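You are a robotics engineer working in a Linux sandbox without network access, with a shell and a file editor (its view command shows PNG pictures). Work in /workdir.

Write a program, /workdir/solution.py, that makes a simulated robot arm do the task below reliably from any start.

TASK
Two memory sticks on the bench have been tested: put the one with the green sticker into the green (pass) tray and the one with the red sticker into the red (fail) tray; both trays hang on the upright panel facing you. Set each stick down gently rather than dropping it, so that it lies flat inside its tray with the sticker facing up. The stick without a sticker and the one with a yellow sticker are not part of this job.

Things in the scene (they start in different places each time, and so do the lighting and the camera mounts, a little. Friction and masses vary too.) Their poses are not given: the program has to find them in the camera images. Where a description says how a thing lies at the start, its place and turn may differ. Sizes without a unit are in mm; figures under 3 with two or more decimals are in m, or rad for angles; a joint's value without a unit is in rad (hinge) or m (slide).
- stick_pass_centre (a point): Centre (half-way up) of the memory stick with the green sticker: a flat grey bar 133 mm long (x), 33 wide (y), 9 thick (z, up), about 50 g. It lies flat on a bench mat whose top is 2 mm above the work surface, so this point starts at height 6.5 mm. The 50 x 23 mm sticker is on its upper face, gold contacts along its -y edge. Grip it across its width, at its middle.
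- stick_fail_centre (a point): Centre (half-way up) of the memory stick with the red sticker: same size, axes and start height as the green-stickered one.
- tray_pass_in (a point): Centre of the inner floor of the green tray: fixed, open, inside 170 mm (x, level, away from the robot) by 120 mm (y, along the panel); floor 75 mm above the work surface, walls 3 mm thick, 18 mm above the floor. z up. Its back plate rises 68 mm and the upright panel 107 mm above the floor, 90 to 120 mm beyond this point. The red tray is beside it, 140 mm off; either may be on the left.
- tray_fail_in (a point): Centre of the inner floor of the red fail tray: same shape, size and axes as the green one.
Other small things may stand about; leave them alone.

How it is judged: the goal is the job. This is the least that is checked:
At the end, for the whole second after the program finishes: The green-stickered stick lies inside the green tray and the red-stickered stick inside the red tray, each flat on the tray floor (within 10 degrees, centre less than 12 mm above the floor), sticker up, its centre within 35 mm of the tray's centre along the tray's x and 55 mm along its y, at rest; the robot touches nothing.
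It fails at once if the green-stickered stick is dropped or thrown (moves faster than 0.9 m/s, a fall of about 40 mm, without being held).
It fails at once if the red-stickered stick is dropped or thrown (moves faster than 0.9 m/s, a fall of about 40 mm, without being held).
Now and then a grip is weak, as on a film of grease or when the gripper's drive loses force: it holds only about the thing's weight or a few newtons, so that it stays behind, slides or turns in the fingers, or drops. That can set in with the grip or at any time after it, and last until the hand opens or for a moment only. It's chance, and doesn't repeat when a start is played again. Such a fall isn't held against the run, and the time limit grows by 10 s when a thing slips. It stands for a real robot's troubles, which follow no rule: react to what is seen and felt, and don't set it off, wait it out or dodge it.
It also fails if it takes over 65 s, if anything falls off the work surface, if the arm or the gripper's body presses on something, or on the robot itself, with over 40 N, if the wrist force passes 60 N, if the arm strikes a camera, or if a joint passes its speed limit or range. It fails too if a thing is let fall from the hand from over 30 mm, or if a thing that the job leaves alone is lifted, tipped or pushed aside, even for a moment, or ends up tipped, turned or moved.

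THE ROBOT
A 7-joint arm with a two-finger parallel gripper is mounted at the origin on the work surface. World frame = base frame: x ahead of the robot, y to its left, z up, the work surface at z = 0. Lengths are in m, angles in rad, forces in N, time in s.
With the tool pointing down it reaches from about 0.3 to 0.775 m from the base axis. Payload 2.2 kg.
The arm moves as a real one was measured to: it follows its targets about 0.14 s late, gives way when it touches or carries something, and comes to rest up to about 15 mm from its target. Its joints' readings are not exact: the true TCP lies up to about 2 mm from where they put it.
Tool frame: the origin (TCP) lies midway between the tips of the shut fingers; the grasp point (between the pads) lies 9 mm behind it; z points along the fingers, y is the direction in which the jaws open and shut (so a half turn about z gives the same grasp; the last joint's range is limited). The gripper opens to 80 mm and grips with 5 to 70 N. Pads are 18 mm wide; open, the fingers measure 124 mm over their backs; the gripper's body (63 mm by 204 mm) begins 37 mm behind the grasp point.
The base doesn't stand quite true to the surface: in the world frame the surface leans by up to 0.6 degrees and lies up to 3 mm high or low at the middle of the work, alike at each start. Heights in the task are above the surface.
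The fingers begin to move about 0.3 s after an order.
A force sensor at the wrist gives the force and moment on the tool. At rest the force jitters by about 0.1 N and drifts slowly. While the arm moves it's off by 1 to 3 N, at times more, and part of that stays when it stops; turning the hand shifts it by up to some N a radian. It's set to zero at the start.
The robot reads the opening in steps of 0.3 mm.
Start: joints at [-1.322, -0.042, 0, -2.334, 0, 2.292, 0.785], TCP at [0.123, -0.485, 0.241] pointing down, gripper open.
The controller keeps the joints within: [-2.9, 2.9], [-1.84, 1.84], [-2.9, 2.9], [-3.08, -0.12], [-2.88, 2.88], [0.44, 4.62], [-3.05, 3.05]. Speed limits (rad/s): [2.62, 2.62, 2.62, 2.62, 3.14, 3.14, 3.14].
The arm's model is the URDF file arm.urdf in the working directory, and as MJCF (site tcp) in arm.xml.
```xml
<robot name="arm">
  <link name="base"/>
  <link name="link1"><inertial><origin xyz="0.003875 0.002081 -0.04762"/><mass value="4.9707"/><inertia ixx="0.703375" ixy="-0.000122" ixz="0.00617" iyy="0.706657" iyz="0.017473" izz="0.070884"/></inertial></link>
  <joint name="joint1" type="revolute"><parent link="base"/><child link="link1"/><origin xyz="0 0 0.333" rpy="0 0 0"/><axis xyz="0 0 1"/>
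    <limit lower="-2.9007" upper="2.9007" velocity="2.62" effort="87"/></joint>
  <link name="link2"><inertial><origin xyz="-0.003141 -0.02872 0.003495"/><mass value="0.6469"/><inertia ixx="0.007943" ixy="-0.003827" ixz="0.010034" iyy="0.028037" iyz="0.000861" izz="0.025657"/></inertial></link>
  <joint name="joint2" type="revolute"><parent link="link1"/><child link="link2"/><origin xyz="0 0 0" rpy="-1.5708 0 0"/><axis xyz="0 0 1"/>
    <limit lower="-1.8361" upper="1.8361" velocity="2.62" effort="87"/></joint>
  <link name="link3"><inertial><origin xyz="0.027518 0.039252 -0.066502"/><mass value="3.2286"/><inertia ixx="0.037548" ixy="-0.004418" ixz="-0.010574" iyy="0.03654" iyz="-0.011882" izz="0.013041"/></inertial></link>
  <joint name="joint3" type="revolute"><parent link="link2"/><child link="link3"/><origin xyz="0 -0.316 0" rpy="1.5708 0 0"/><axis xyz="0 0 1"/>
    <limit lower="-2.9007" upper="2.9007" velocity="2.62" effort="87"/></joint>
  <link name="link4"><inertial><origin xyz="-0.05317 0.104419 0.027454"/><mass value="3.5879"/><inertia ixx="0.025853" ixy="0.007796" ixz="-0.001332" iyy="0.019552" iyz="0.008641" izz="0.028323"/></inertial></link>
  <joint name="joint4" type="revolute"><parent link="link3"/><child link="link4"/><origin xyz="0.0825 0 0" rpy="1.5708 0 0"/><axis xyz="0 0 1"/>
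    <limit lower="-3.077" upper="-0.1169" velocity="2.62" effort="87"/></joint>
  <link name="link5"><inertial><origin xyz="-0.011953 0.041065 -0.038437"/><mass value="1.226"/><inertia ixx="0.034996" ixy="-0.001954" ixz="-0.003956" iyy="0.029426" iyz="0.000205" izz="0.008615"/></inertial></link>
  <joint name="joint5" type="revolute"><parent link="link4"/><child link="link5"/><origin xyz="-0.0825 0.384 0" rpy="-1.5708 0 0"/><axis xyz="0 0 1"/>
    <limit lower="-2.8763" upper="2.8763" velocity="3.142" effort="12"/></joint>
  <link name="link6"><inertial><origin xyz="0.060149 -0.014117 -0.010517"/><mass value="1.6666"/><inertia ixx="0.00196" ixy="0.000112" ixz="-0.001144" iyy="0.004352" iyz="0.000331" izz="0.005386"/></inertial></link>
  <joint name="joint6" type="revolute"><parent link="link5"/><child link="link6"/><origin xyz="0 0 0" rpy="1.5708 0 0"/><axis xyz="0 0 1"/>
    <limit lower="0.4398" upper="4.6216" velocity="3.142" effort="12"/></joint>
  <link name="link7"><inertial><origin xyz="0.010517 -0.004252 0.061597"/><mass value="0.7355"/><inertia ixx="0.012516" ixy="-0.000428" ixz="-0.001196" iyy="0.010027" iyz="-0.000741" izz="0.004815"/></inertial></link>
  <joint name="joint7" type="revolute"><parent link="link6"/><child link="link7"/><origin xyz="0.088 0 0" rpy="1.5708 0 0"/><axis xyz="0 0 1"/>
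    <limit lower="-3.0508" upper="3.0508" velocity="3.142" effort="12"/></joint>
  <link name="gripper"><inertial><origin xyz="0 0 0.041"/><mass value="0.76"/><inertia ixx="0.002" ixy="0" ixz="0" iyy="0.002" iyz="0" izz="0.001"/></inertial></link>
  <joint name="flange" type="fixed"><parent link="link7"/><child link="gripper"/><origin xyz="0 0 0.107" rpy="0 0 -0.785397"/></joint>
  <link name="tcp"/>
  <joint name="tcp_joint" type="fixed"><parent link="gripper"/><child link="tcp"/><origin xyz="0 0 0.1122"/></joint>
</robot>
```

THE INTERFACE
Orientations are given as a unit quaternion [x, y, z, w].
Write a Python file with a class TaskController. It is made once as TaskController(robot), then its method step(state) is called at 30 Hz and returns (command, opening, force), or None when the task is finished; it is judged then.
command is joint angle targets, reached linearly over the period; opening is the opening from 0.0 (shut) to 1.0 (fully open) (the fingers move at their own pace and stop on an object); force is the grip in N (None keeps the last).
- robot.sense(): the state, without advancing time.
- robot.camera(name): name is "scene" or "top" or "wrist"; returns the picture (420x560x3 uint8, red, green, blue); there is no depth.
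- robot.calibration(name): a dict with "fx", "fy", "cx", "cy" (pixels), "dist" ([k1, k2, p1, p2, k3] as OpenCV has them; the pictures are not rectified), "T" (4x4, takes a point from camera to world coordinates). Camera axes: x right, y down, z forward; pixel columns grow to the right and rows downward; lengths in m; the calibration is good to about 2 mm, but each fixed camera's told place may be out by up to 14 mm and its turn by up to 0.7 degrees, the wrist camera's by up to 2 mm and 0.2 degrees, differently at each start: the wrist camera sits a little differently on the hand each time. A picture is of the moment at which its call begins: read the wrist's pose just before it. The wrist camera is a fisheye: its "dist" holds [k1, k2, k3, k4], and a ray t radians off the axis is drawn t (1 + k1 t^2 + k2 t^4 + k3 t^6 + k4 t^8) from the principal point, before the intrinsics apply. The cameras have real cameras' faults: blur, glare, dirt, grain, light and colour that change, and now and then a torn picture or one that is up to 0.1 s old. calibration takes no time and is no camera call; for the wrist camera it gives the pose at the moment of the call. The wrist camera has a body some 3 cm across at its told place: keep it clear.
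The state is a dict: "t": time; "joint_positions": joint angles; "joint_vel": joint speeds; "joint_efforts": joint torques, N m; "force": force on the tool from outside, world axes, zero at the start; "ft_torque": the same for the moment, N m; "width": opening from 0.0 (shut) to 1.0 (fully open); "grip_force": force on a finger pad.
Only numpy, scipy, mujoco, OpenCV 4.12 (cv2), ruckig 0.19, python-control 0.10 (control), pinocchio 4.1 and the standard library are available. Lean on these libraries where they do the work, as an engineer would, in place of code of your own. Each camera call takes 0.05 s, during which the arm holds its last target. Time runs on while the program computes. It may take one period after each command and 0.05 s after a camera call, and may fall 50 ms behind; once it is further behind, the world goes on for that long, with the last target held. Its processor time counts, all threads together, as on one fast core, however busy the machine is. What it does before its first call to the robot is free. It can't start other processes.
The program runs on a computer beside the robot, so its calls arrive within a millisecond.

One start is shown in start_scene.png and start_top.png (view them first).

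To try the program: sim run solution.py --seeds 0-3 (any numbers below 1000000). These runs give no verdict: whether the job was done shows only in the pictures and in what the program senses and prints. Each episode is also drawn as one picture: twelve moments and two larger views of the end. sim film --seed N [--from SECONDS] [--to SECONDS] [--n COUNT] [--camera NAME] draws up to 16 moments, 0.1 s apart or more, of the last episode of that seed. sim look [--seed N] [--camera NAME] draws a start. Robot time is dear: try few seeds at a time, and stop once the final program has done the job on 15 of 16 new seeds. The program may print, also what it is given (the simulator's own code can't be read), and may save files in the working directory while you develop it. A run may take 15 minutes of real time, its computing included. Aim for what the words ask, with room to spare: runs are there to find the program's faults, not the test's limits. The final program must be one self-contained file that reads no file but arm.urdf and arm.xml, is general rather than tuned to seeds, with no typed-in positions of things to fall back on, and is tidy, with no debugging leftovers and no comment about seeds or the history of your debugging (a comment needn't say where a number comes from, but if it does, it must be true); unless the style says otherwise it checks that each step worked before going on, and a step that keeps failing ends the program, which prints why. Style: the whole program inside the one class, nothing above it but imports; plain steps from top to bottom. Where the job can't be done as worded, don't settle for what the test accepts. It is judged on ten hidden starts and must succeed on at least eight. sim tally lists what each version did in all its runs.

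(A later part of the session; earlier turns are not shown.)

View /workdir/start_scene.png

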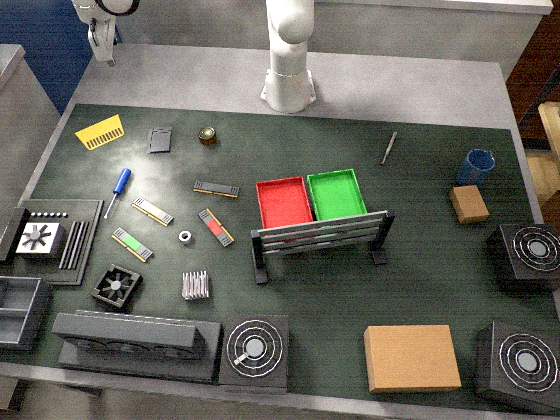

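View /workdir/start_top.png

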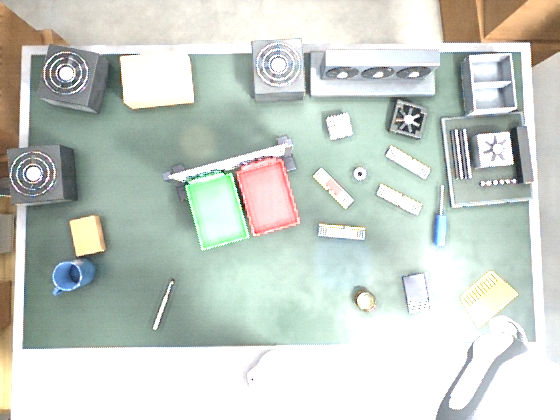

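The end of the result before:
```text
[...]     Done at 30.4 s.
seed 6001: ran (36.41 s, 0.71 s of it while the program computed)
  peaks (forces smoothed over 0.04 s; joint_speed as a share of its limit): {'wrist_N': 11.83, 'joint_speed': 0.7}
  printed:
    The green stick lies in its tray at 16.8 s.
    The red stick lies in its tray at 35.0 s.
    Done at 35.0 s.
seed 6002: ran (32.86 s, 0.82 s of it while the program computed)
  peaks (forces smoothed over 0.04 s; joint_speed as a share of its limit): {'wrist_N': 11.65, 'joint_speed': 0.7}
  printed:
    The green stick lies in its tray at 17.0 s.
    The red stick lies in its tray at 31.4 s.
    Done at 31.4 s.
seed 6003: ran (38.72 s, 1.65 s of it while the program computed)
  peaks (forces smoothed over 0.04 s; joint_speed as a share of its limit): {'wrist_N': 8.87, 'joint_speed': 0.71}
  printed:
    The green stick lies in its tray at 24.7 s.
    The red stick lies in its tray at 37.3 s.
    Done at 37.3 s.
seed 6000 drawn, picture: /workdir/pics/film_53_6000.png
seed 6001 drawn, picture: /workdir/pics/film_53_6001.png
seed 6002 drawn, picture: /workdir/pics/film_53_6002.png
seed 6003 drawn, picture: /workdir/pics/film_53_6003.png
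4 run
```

```bash
cd /workdir && cat > ends.py <<'E'
import sys,glob,cv2,numpy as np
rows=[]
for s in sys.argv[1:]:
    im=cv2.imread(sorted(glob.glob(f'pics/film_*_{s}.png'))[-1])
    left=np.vstack([im[:225,:300],im[450:675,900:]])
    rows.append(cv2.putText(np.hstack([left,im[675:1125]]),s,(310,440),0,1,(0,0,255),2))
cv2.imwrite('m.png',np.vstack(rows))
E
python3 ends.py 6000 6001 6002 6003; sim tally | tail -3
```

View /workdir/m.png

```text
version 20, dev.py: 3 runs, on seeds 5001,5006-5007; peak wrist force 11 N, highest fall 0 mm, largest shift of a thing to be left alone 0 mm
version 21, dev.py: 1 runs, on seeds 5007; peak wrist force 13 N, highest fall 0 mm, largest shift of a thing to be left alone 0 mm
version 22, solution.py as it stands: 4 runs, on seeds 6000-6003; peak wrist force 12 N, highest fall 0 mm, largest shift of a thing to be left alone 0 mm
```

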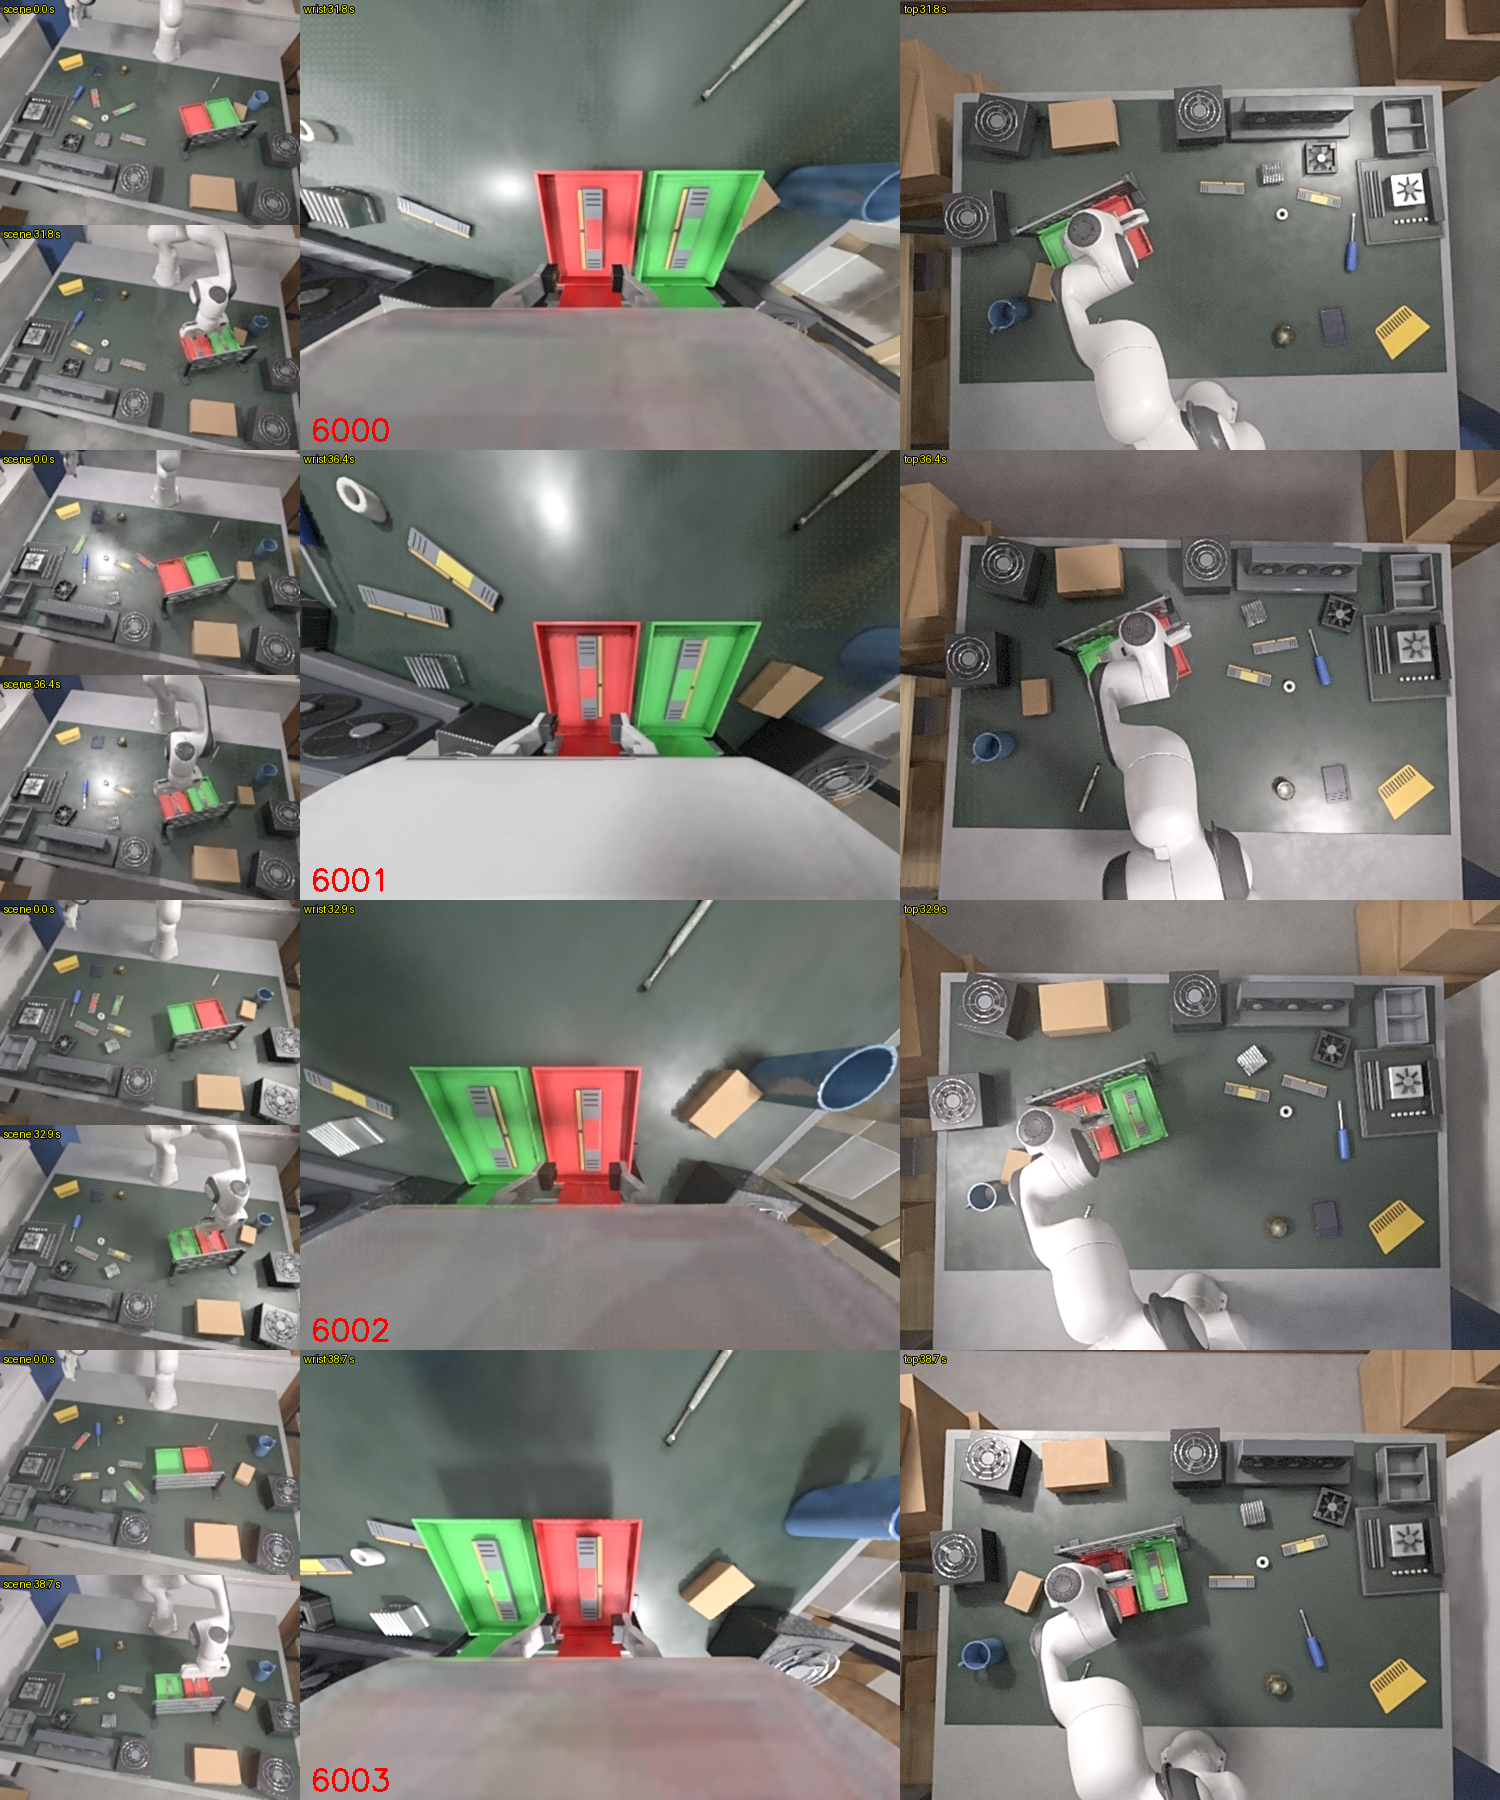

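```bash
cd /workdir && sim run solution.py --seeds 6004-6007 | grep -v drawn; python3 ends.py 6004 6005 6006 6007; sim tally | tail -1
```

View /workdir/m.png

```text
seed 6004: ran (36.63 s, 0.9 s of it while the program computed)
  peaks (forces smoothed over 0.04 s; joint_speed as a share of its limit): {'wrist_N': 10.45, 'joint_speed': 0.7}
  printed:
    The green stick lies in its tray at 15.7 s.
    The red stick, at 21.2 s: it slipped out of the fingers.
    The red stick lies in its tray at 33.4 s.
    The green stick lies in its tray at 35.2 s.
    Done at 35.2 s.
seed 6005: ran (35.12 s, 1.08 s of it while the program computed)
  peaks (forces smoothed over 0.04 s; joint_speed as a share of its limit): {'wrist_N': 11.2, 'joint_speed': 0.6}
  printed:
    The green stick lies in its tray at 15.9 s.
    The red stick lies in its tray at 33.7 s.
    Done at 33.7 s.
seed 6006: ran (30.95 s, 0.92 s of it while the program computed)
  peaks (forces smoothed over 0.04 s; joint_speed as a share of its limit): {'wrist_N': 11.06, 'joint_speed': 0.7}
  printed:
    The green stick lies in its tray at 17.3 s.
    The red stick lies in its tray at 29.5 s.
    Done at 29.5 s.
seed 6007: ran (38.83 s, 2.08 s of it while the program computed)
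  peaks (forces smoothed over 0.04 s; joint_speed as a share of its limit): {'wrist_N': 12.24, 'joint_speed': 0.71}
  printed:
    The green stick lies in its tray at 17.6 s.
    The red stick, at 31.6 s: it isn't seen lying flat in its tray.
    The red stick lies in its tray at 35.7 s.
    The green stick lies in its tray at 37.4 s.
    Done at 37.4 s.
4 run
version 22, solution.py as it stands: 8 runs, on seeds 6000-6007; peak wrist force 12 N, highest fall 1 mm, largest shift of a thing to be left alone 0 mm
```

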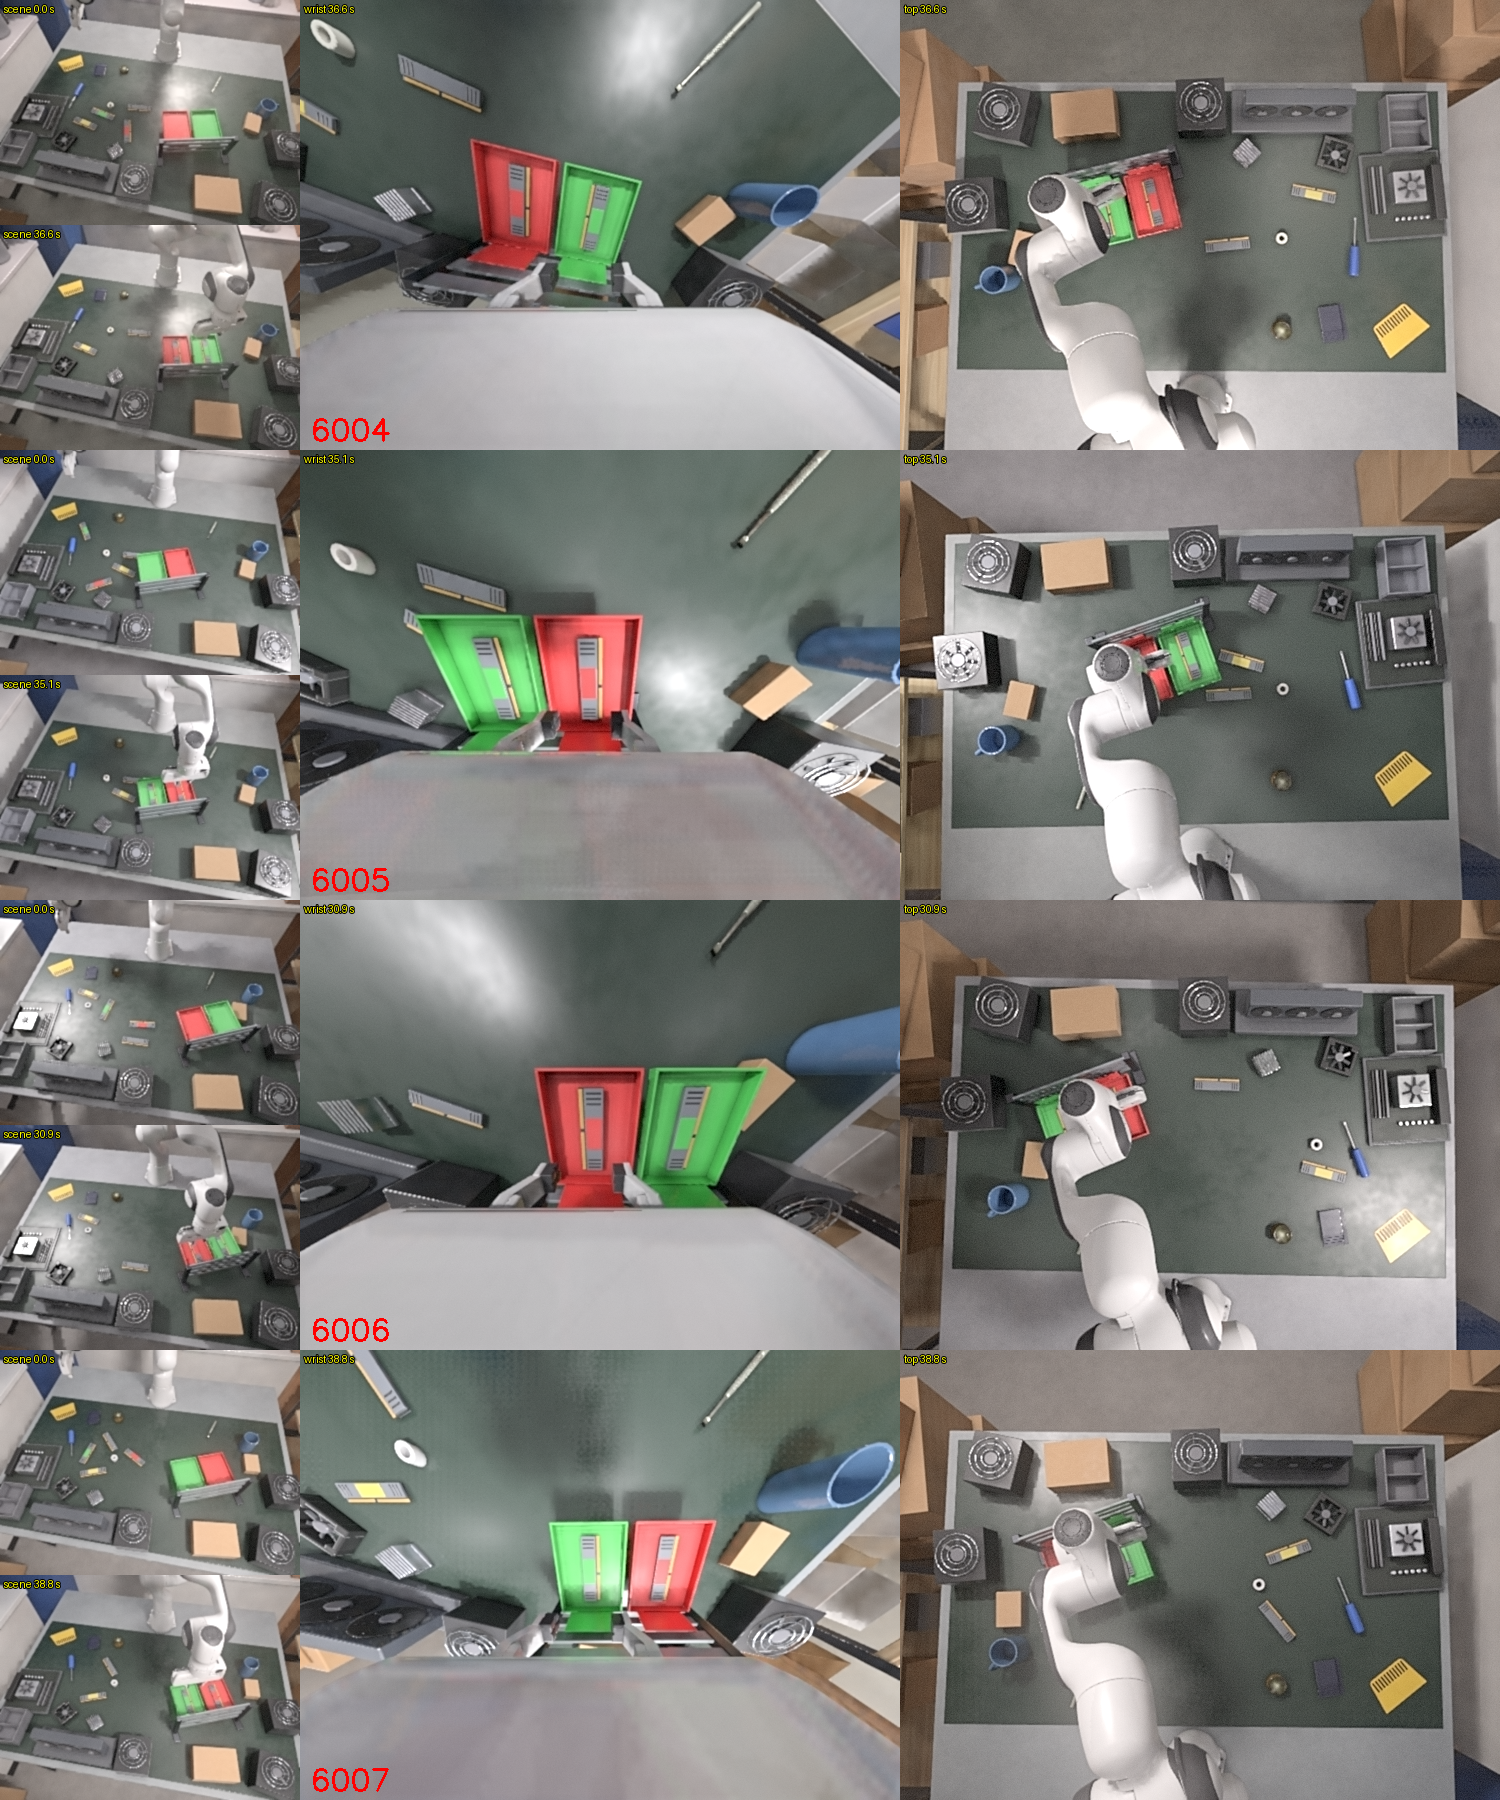

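```bash
cd /workdir && sim run solution.py --seeds 6008-6011 | grep -v drawn; python3 ends.py 6008 6009 6010 6011; sim tally | tail -1
```

View /workdir/m.png

```text
seed 6008: ran (31.37 s, 0.91 s of it while the program computed)
  peaks (forces smoothed over 0.04 s; joint_speed as a share of its limit): {'wrist_N': 11.28, 'joint_speed': 0.7}
  printed:
    The green stick lies in its tray at 16.6 s.
    The red stick lies in its tray at 29.9 s.
    Done at 29.9 s.
seed 6009: ran (30.4 s, 0.77 s of it while the program computed)
  peaks (forces smoothed over 0.04 s; joint_speed as a share of its limit): {'wrist_N': 13.09, 'joint_speed': 0.7}
  printed:
    The green stick lies in its tray at 15.5 s.
    The red stick lies in its tray at 28.9 s.
    Done at 28.9 s.
seed 6010: ran (33.35 s, 0.95 s of it while the program computed)
  peaks (forces smoothed over 0.04 s; joint_speed as a share of its limit): {'wrist_N': 7.26, 'joint_speed': 0.7}
  printed:
    The green stick lies in its tray at 17.3 s.
    The red stick lies in its tray at 31.9 s.
    Done at 31.9 s.
seed 6011: ran (35.4 s, 1.37 s of it while the program computed)
  peaks (forces smoothed over 0.04 s; joint_speed as a share of its limit): {'wrist_N': 10.78, 'joint_speed': 0.72}
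  printed:
    The green stick lies in its tray at 19.9 s.
    The red stick lies in its tray at 33.8 s.
    Done at 33.8 s.
4 run
version 22, solution.py as it stands: 12 runs, on seeds 6000-6011; peak wrist force 13 N, highest fall 1 mm, largest shift of a thing to be left alone 0 mm
```

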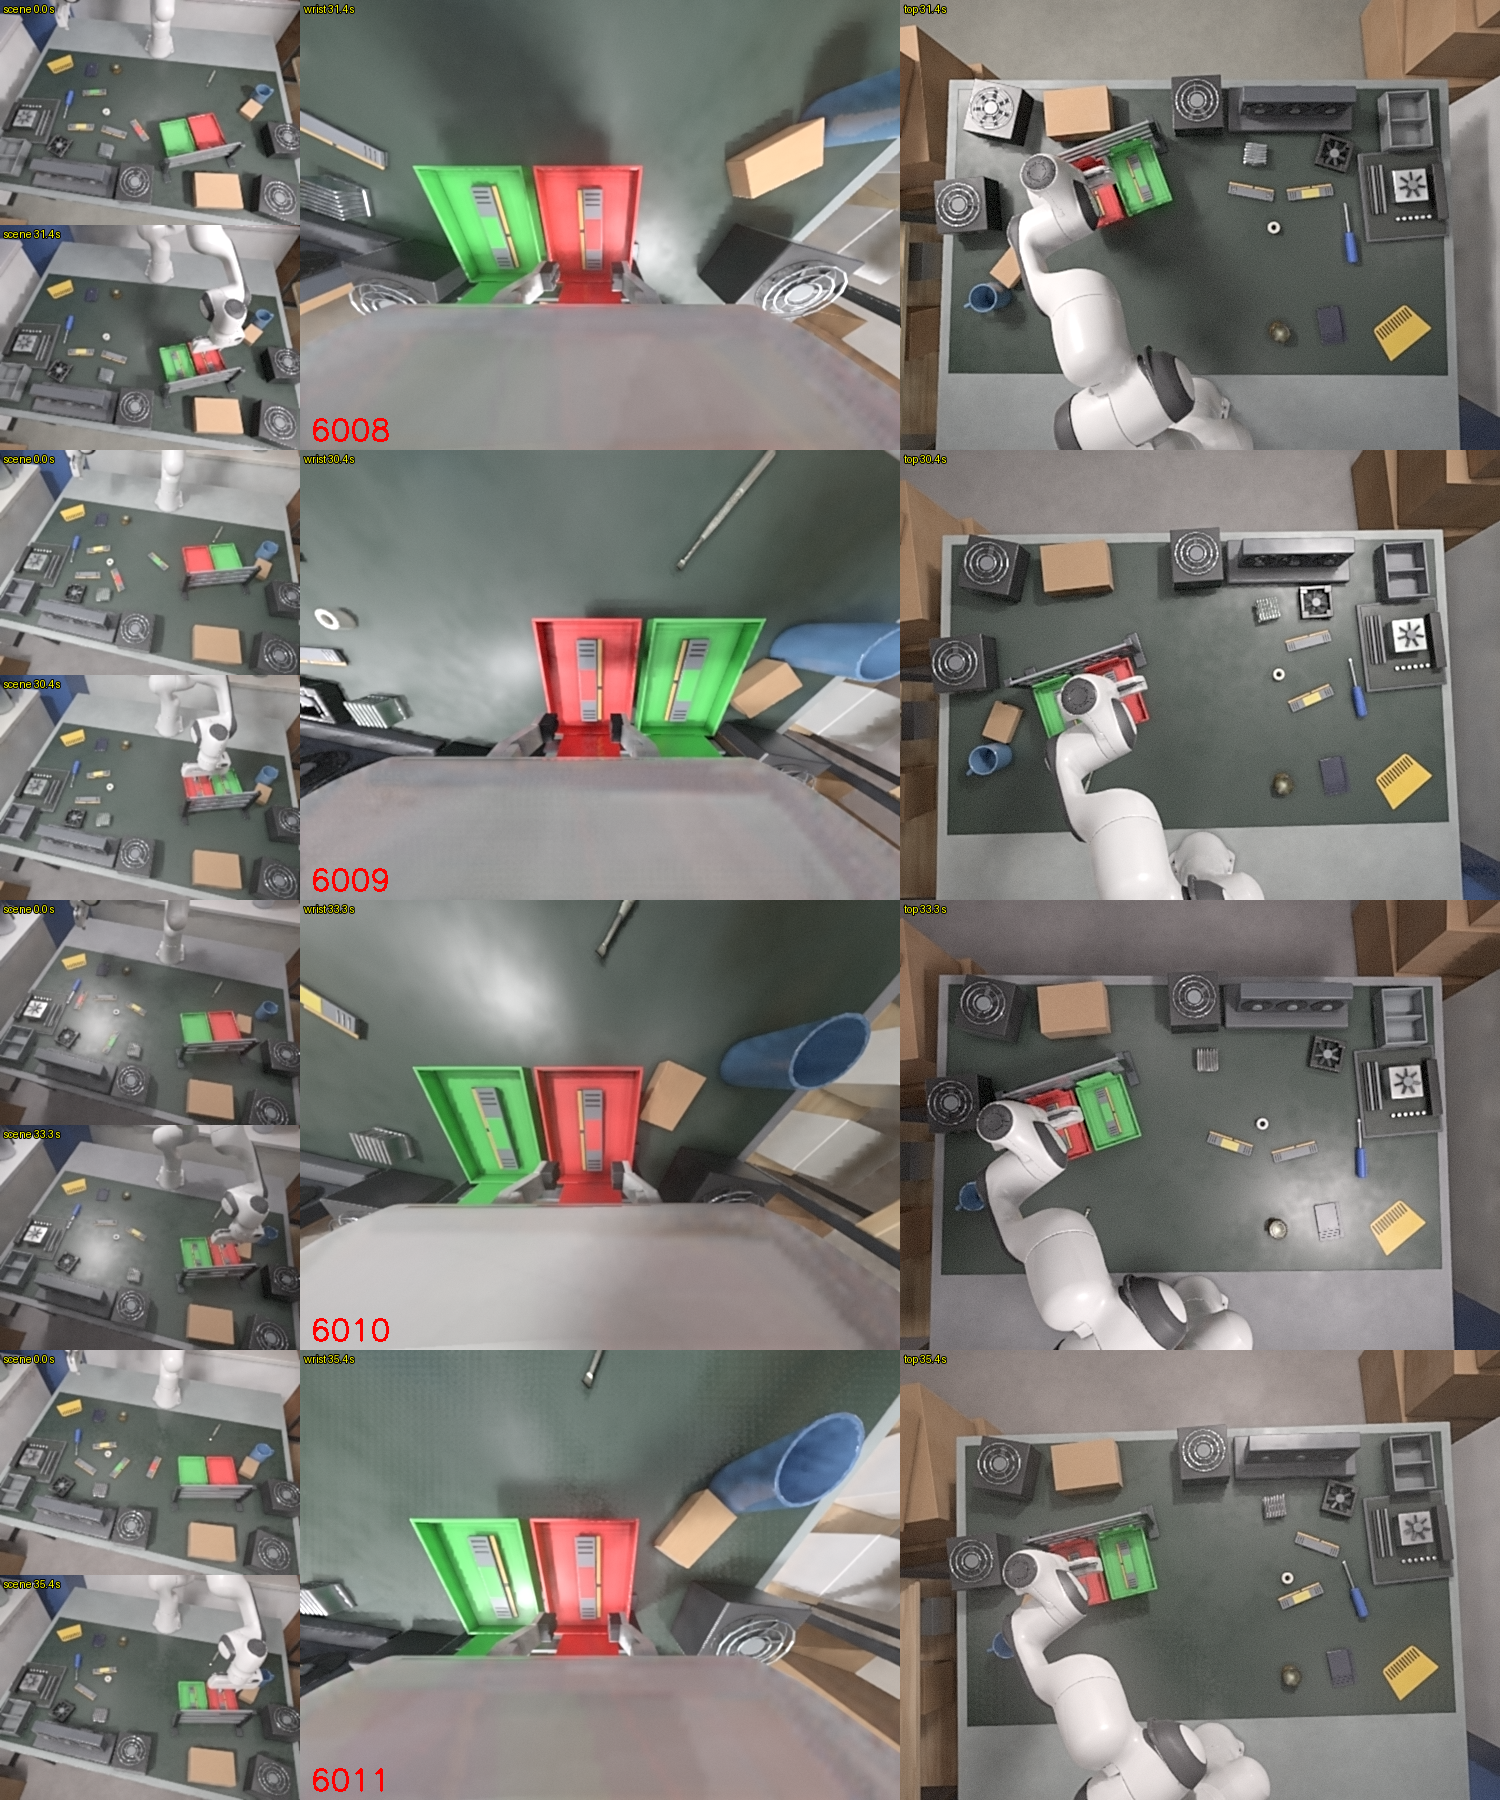

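```bash
cd /workdir && sim run solution.py --seeds 6012-6015 | grep -v drawn; python3 ends.py 6012 6013 6014 6015; sim tally | tail -1
```

View /workdir/m.png

```text
seed 6012: ran (28.92 s, 0.45 s of it while the program computed)
  peaks (forces smoothed over 0.04 s; joint_speed as a share of its limit): {'wrist_N': 11.21, 'joint_speed': 0.7}
  printed:
    The green stick lies in its tray at 15.5 s.
    The red stick lies in its tray at 27.5 s.
    Done at 27.5 s.
seed 6013: ran (29.88 s, 0.75 s of it while the program computed)
  peaks (forces smoothed over 0.04 s; joint_speed as a share of its limit): {'wrist_N': 11.96, 'joint_speed': 0.7}
  printed:
    The green stick lies in its tray at 16.7 s.
    The red stick lies in its tray at 28.4 s.
    Done at 28.4 s.
seed 6014: ran (29.39 s, 0.79 s of it while the program computed)
  peaks (forces smoothed over 0.04 s; joint_speed as a share of its limit): {'wrist_N': 11.59, 'joint_speed': 0.7}
  printed:
    The green stick lies in its tray at 15.3 s.
    The red stick lies in its tray at 27.9 s.
    Done at 27.9 s.
seed 6015: ran (36.23 s, 1.16 s of it while the program computed)
  peaks (forces smoothed over 0.04 s; joint_speed as a share of its limit): {'wrist_N': 11.5, 'joint_speed': 0.7}
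  printed:
    The green stick lies in its tray at 15.3 s.
    The red stick lies in its tray at 34.8 s.
    Done at 34.8 s.
4 run
version 22, solution.py as it stands: 16 runs, on seeds 6000-6015; peak wrist force 13 N, highest fall 1 mm, largest shift of a thing to be left alone 0 mm
```

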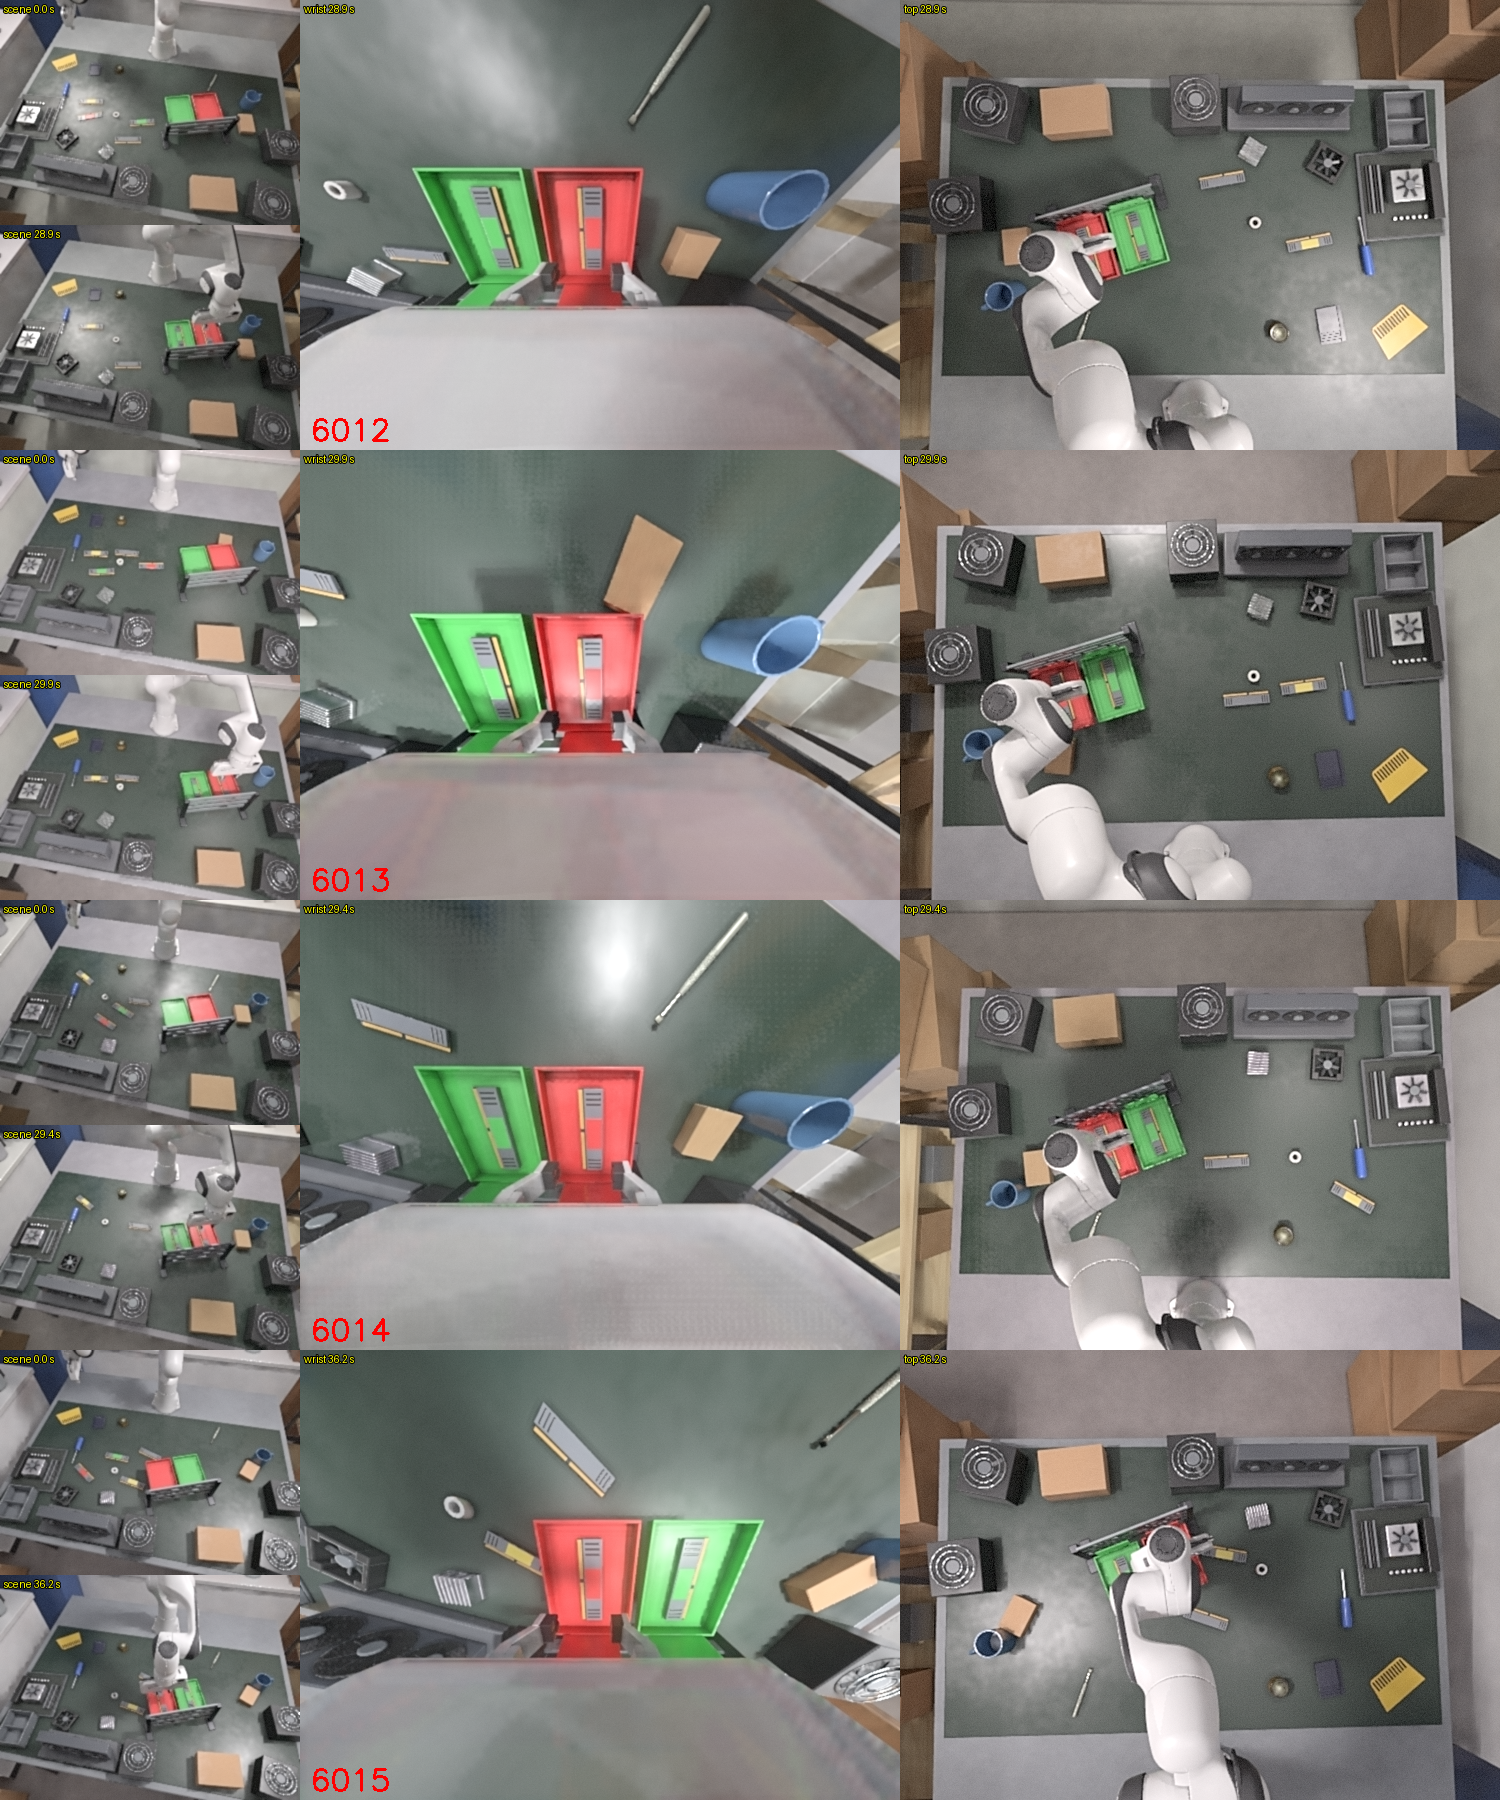

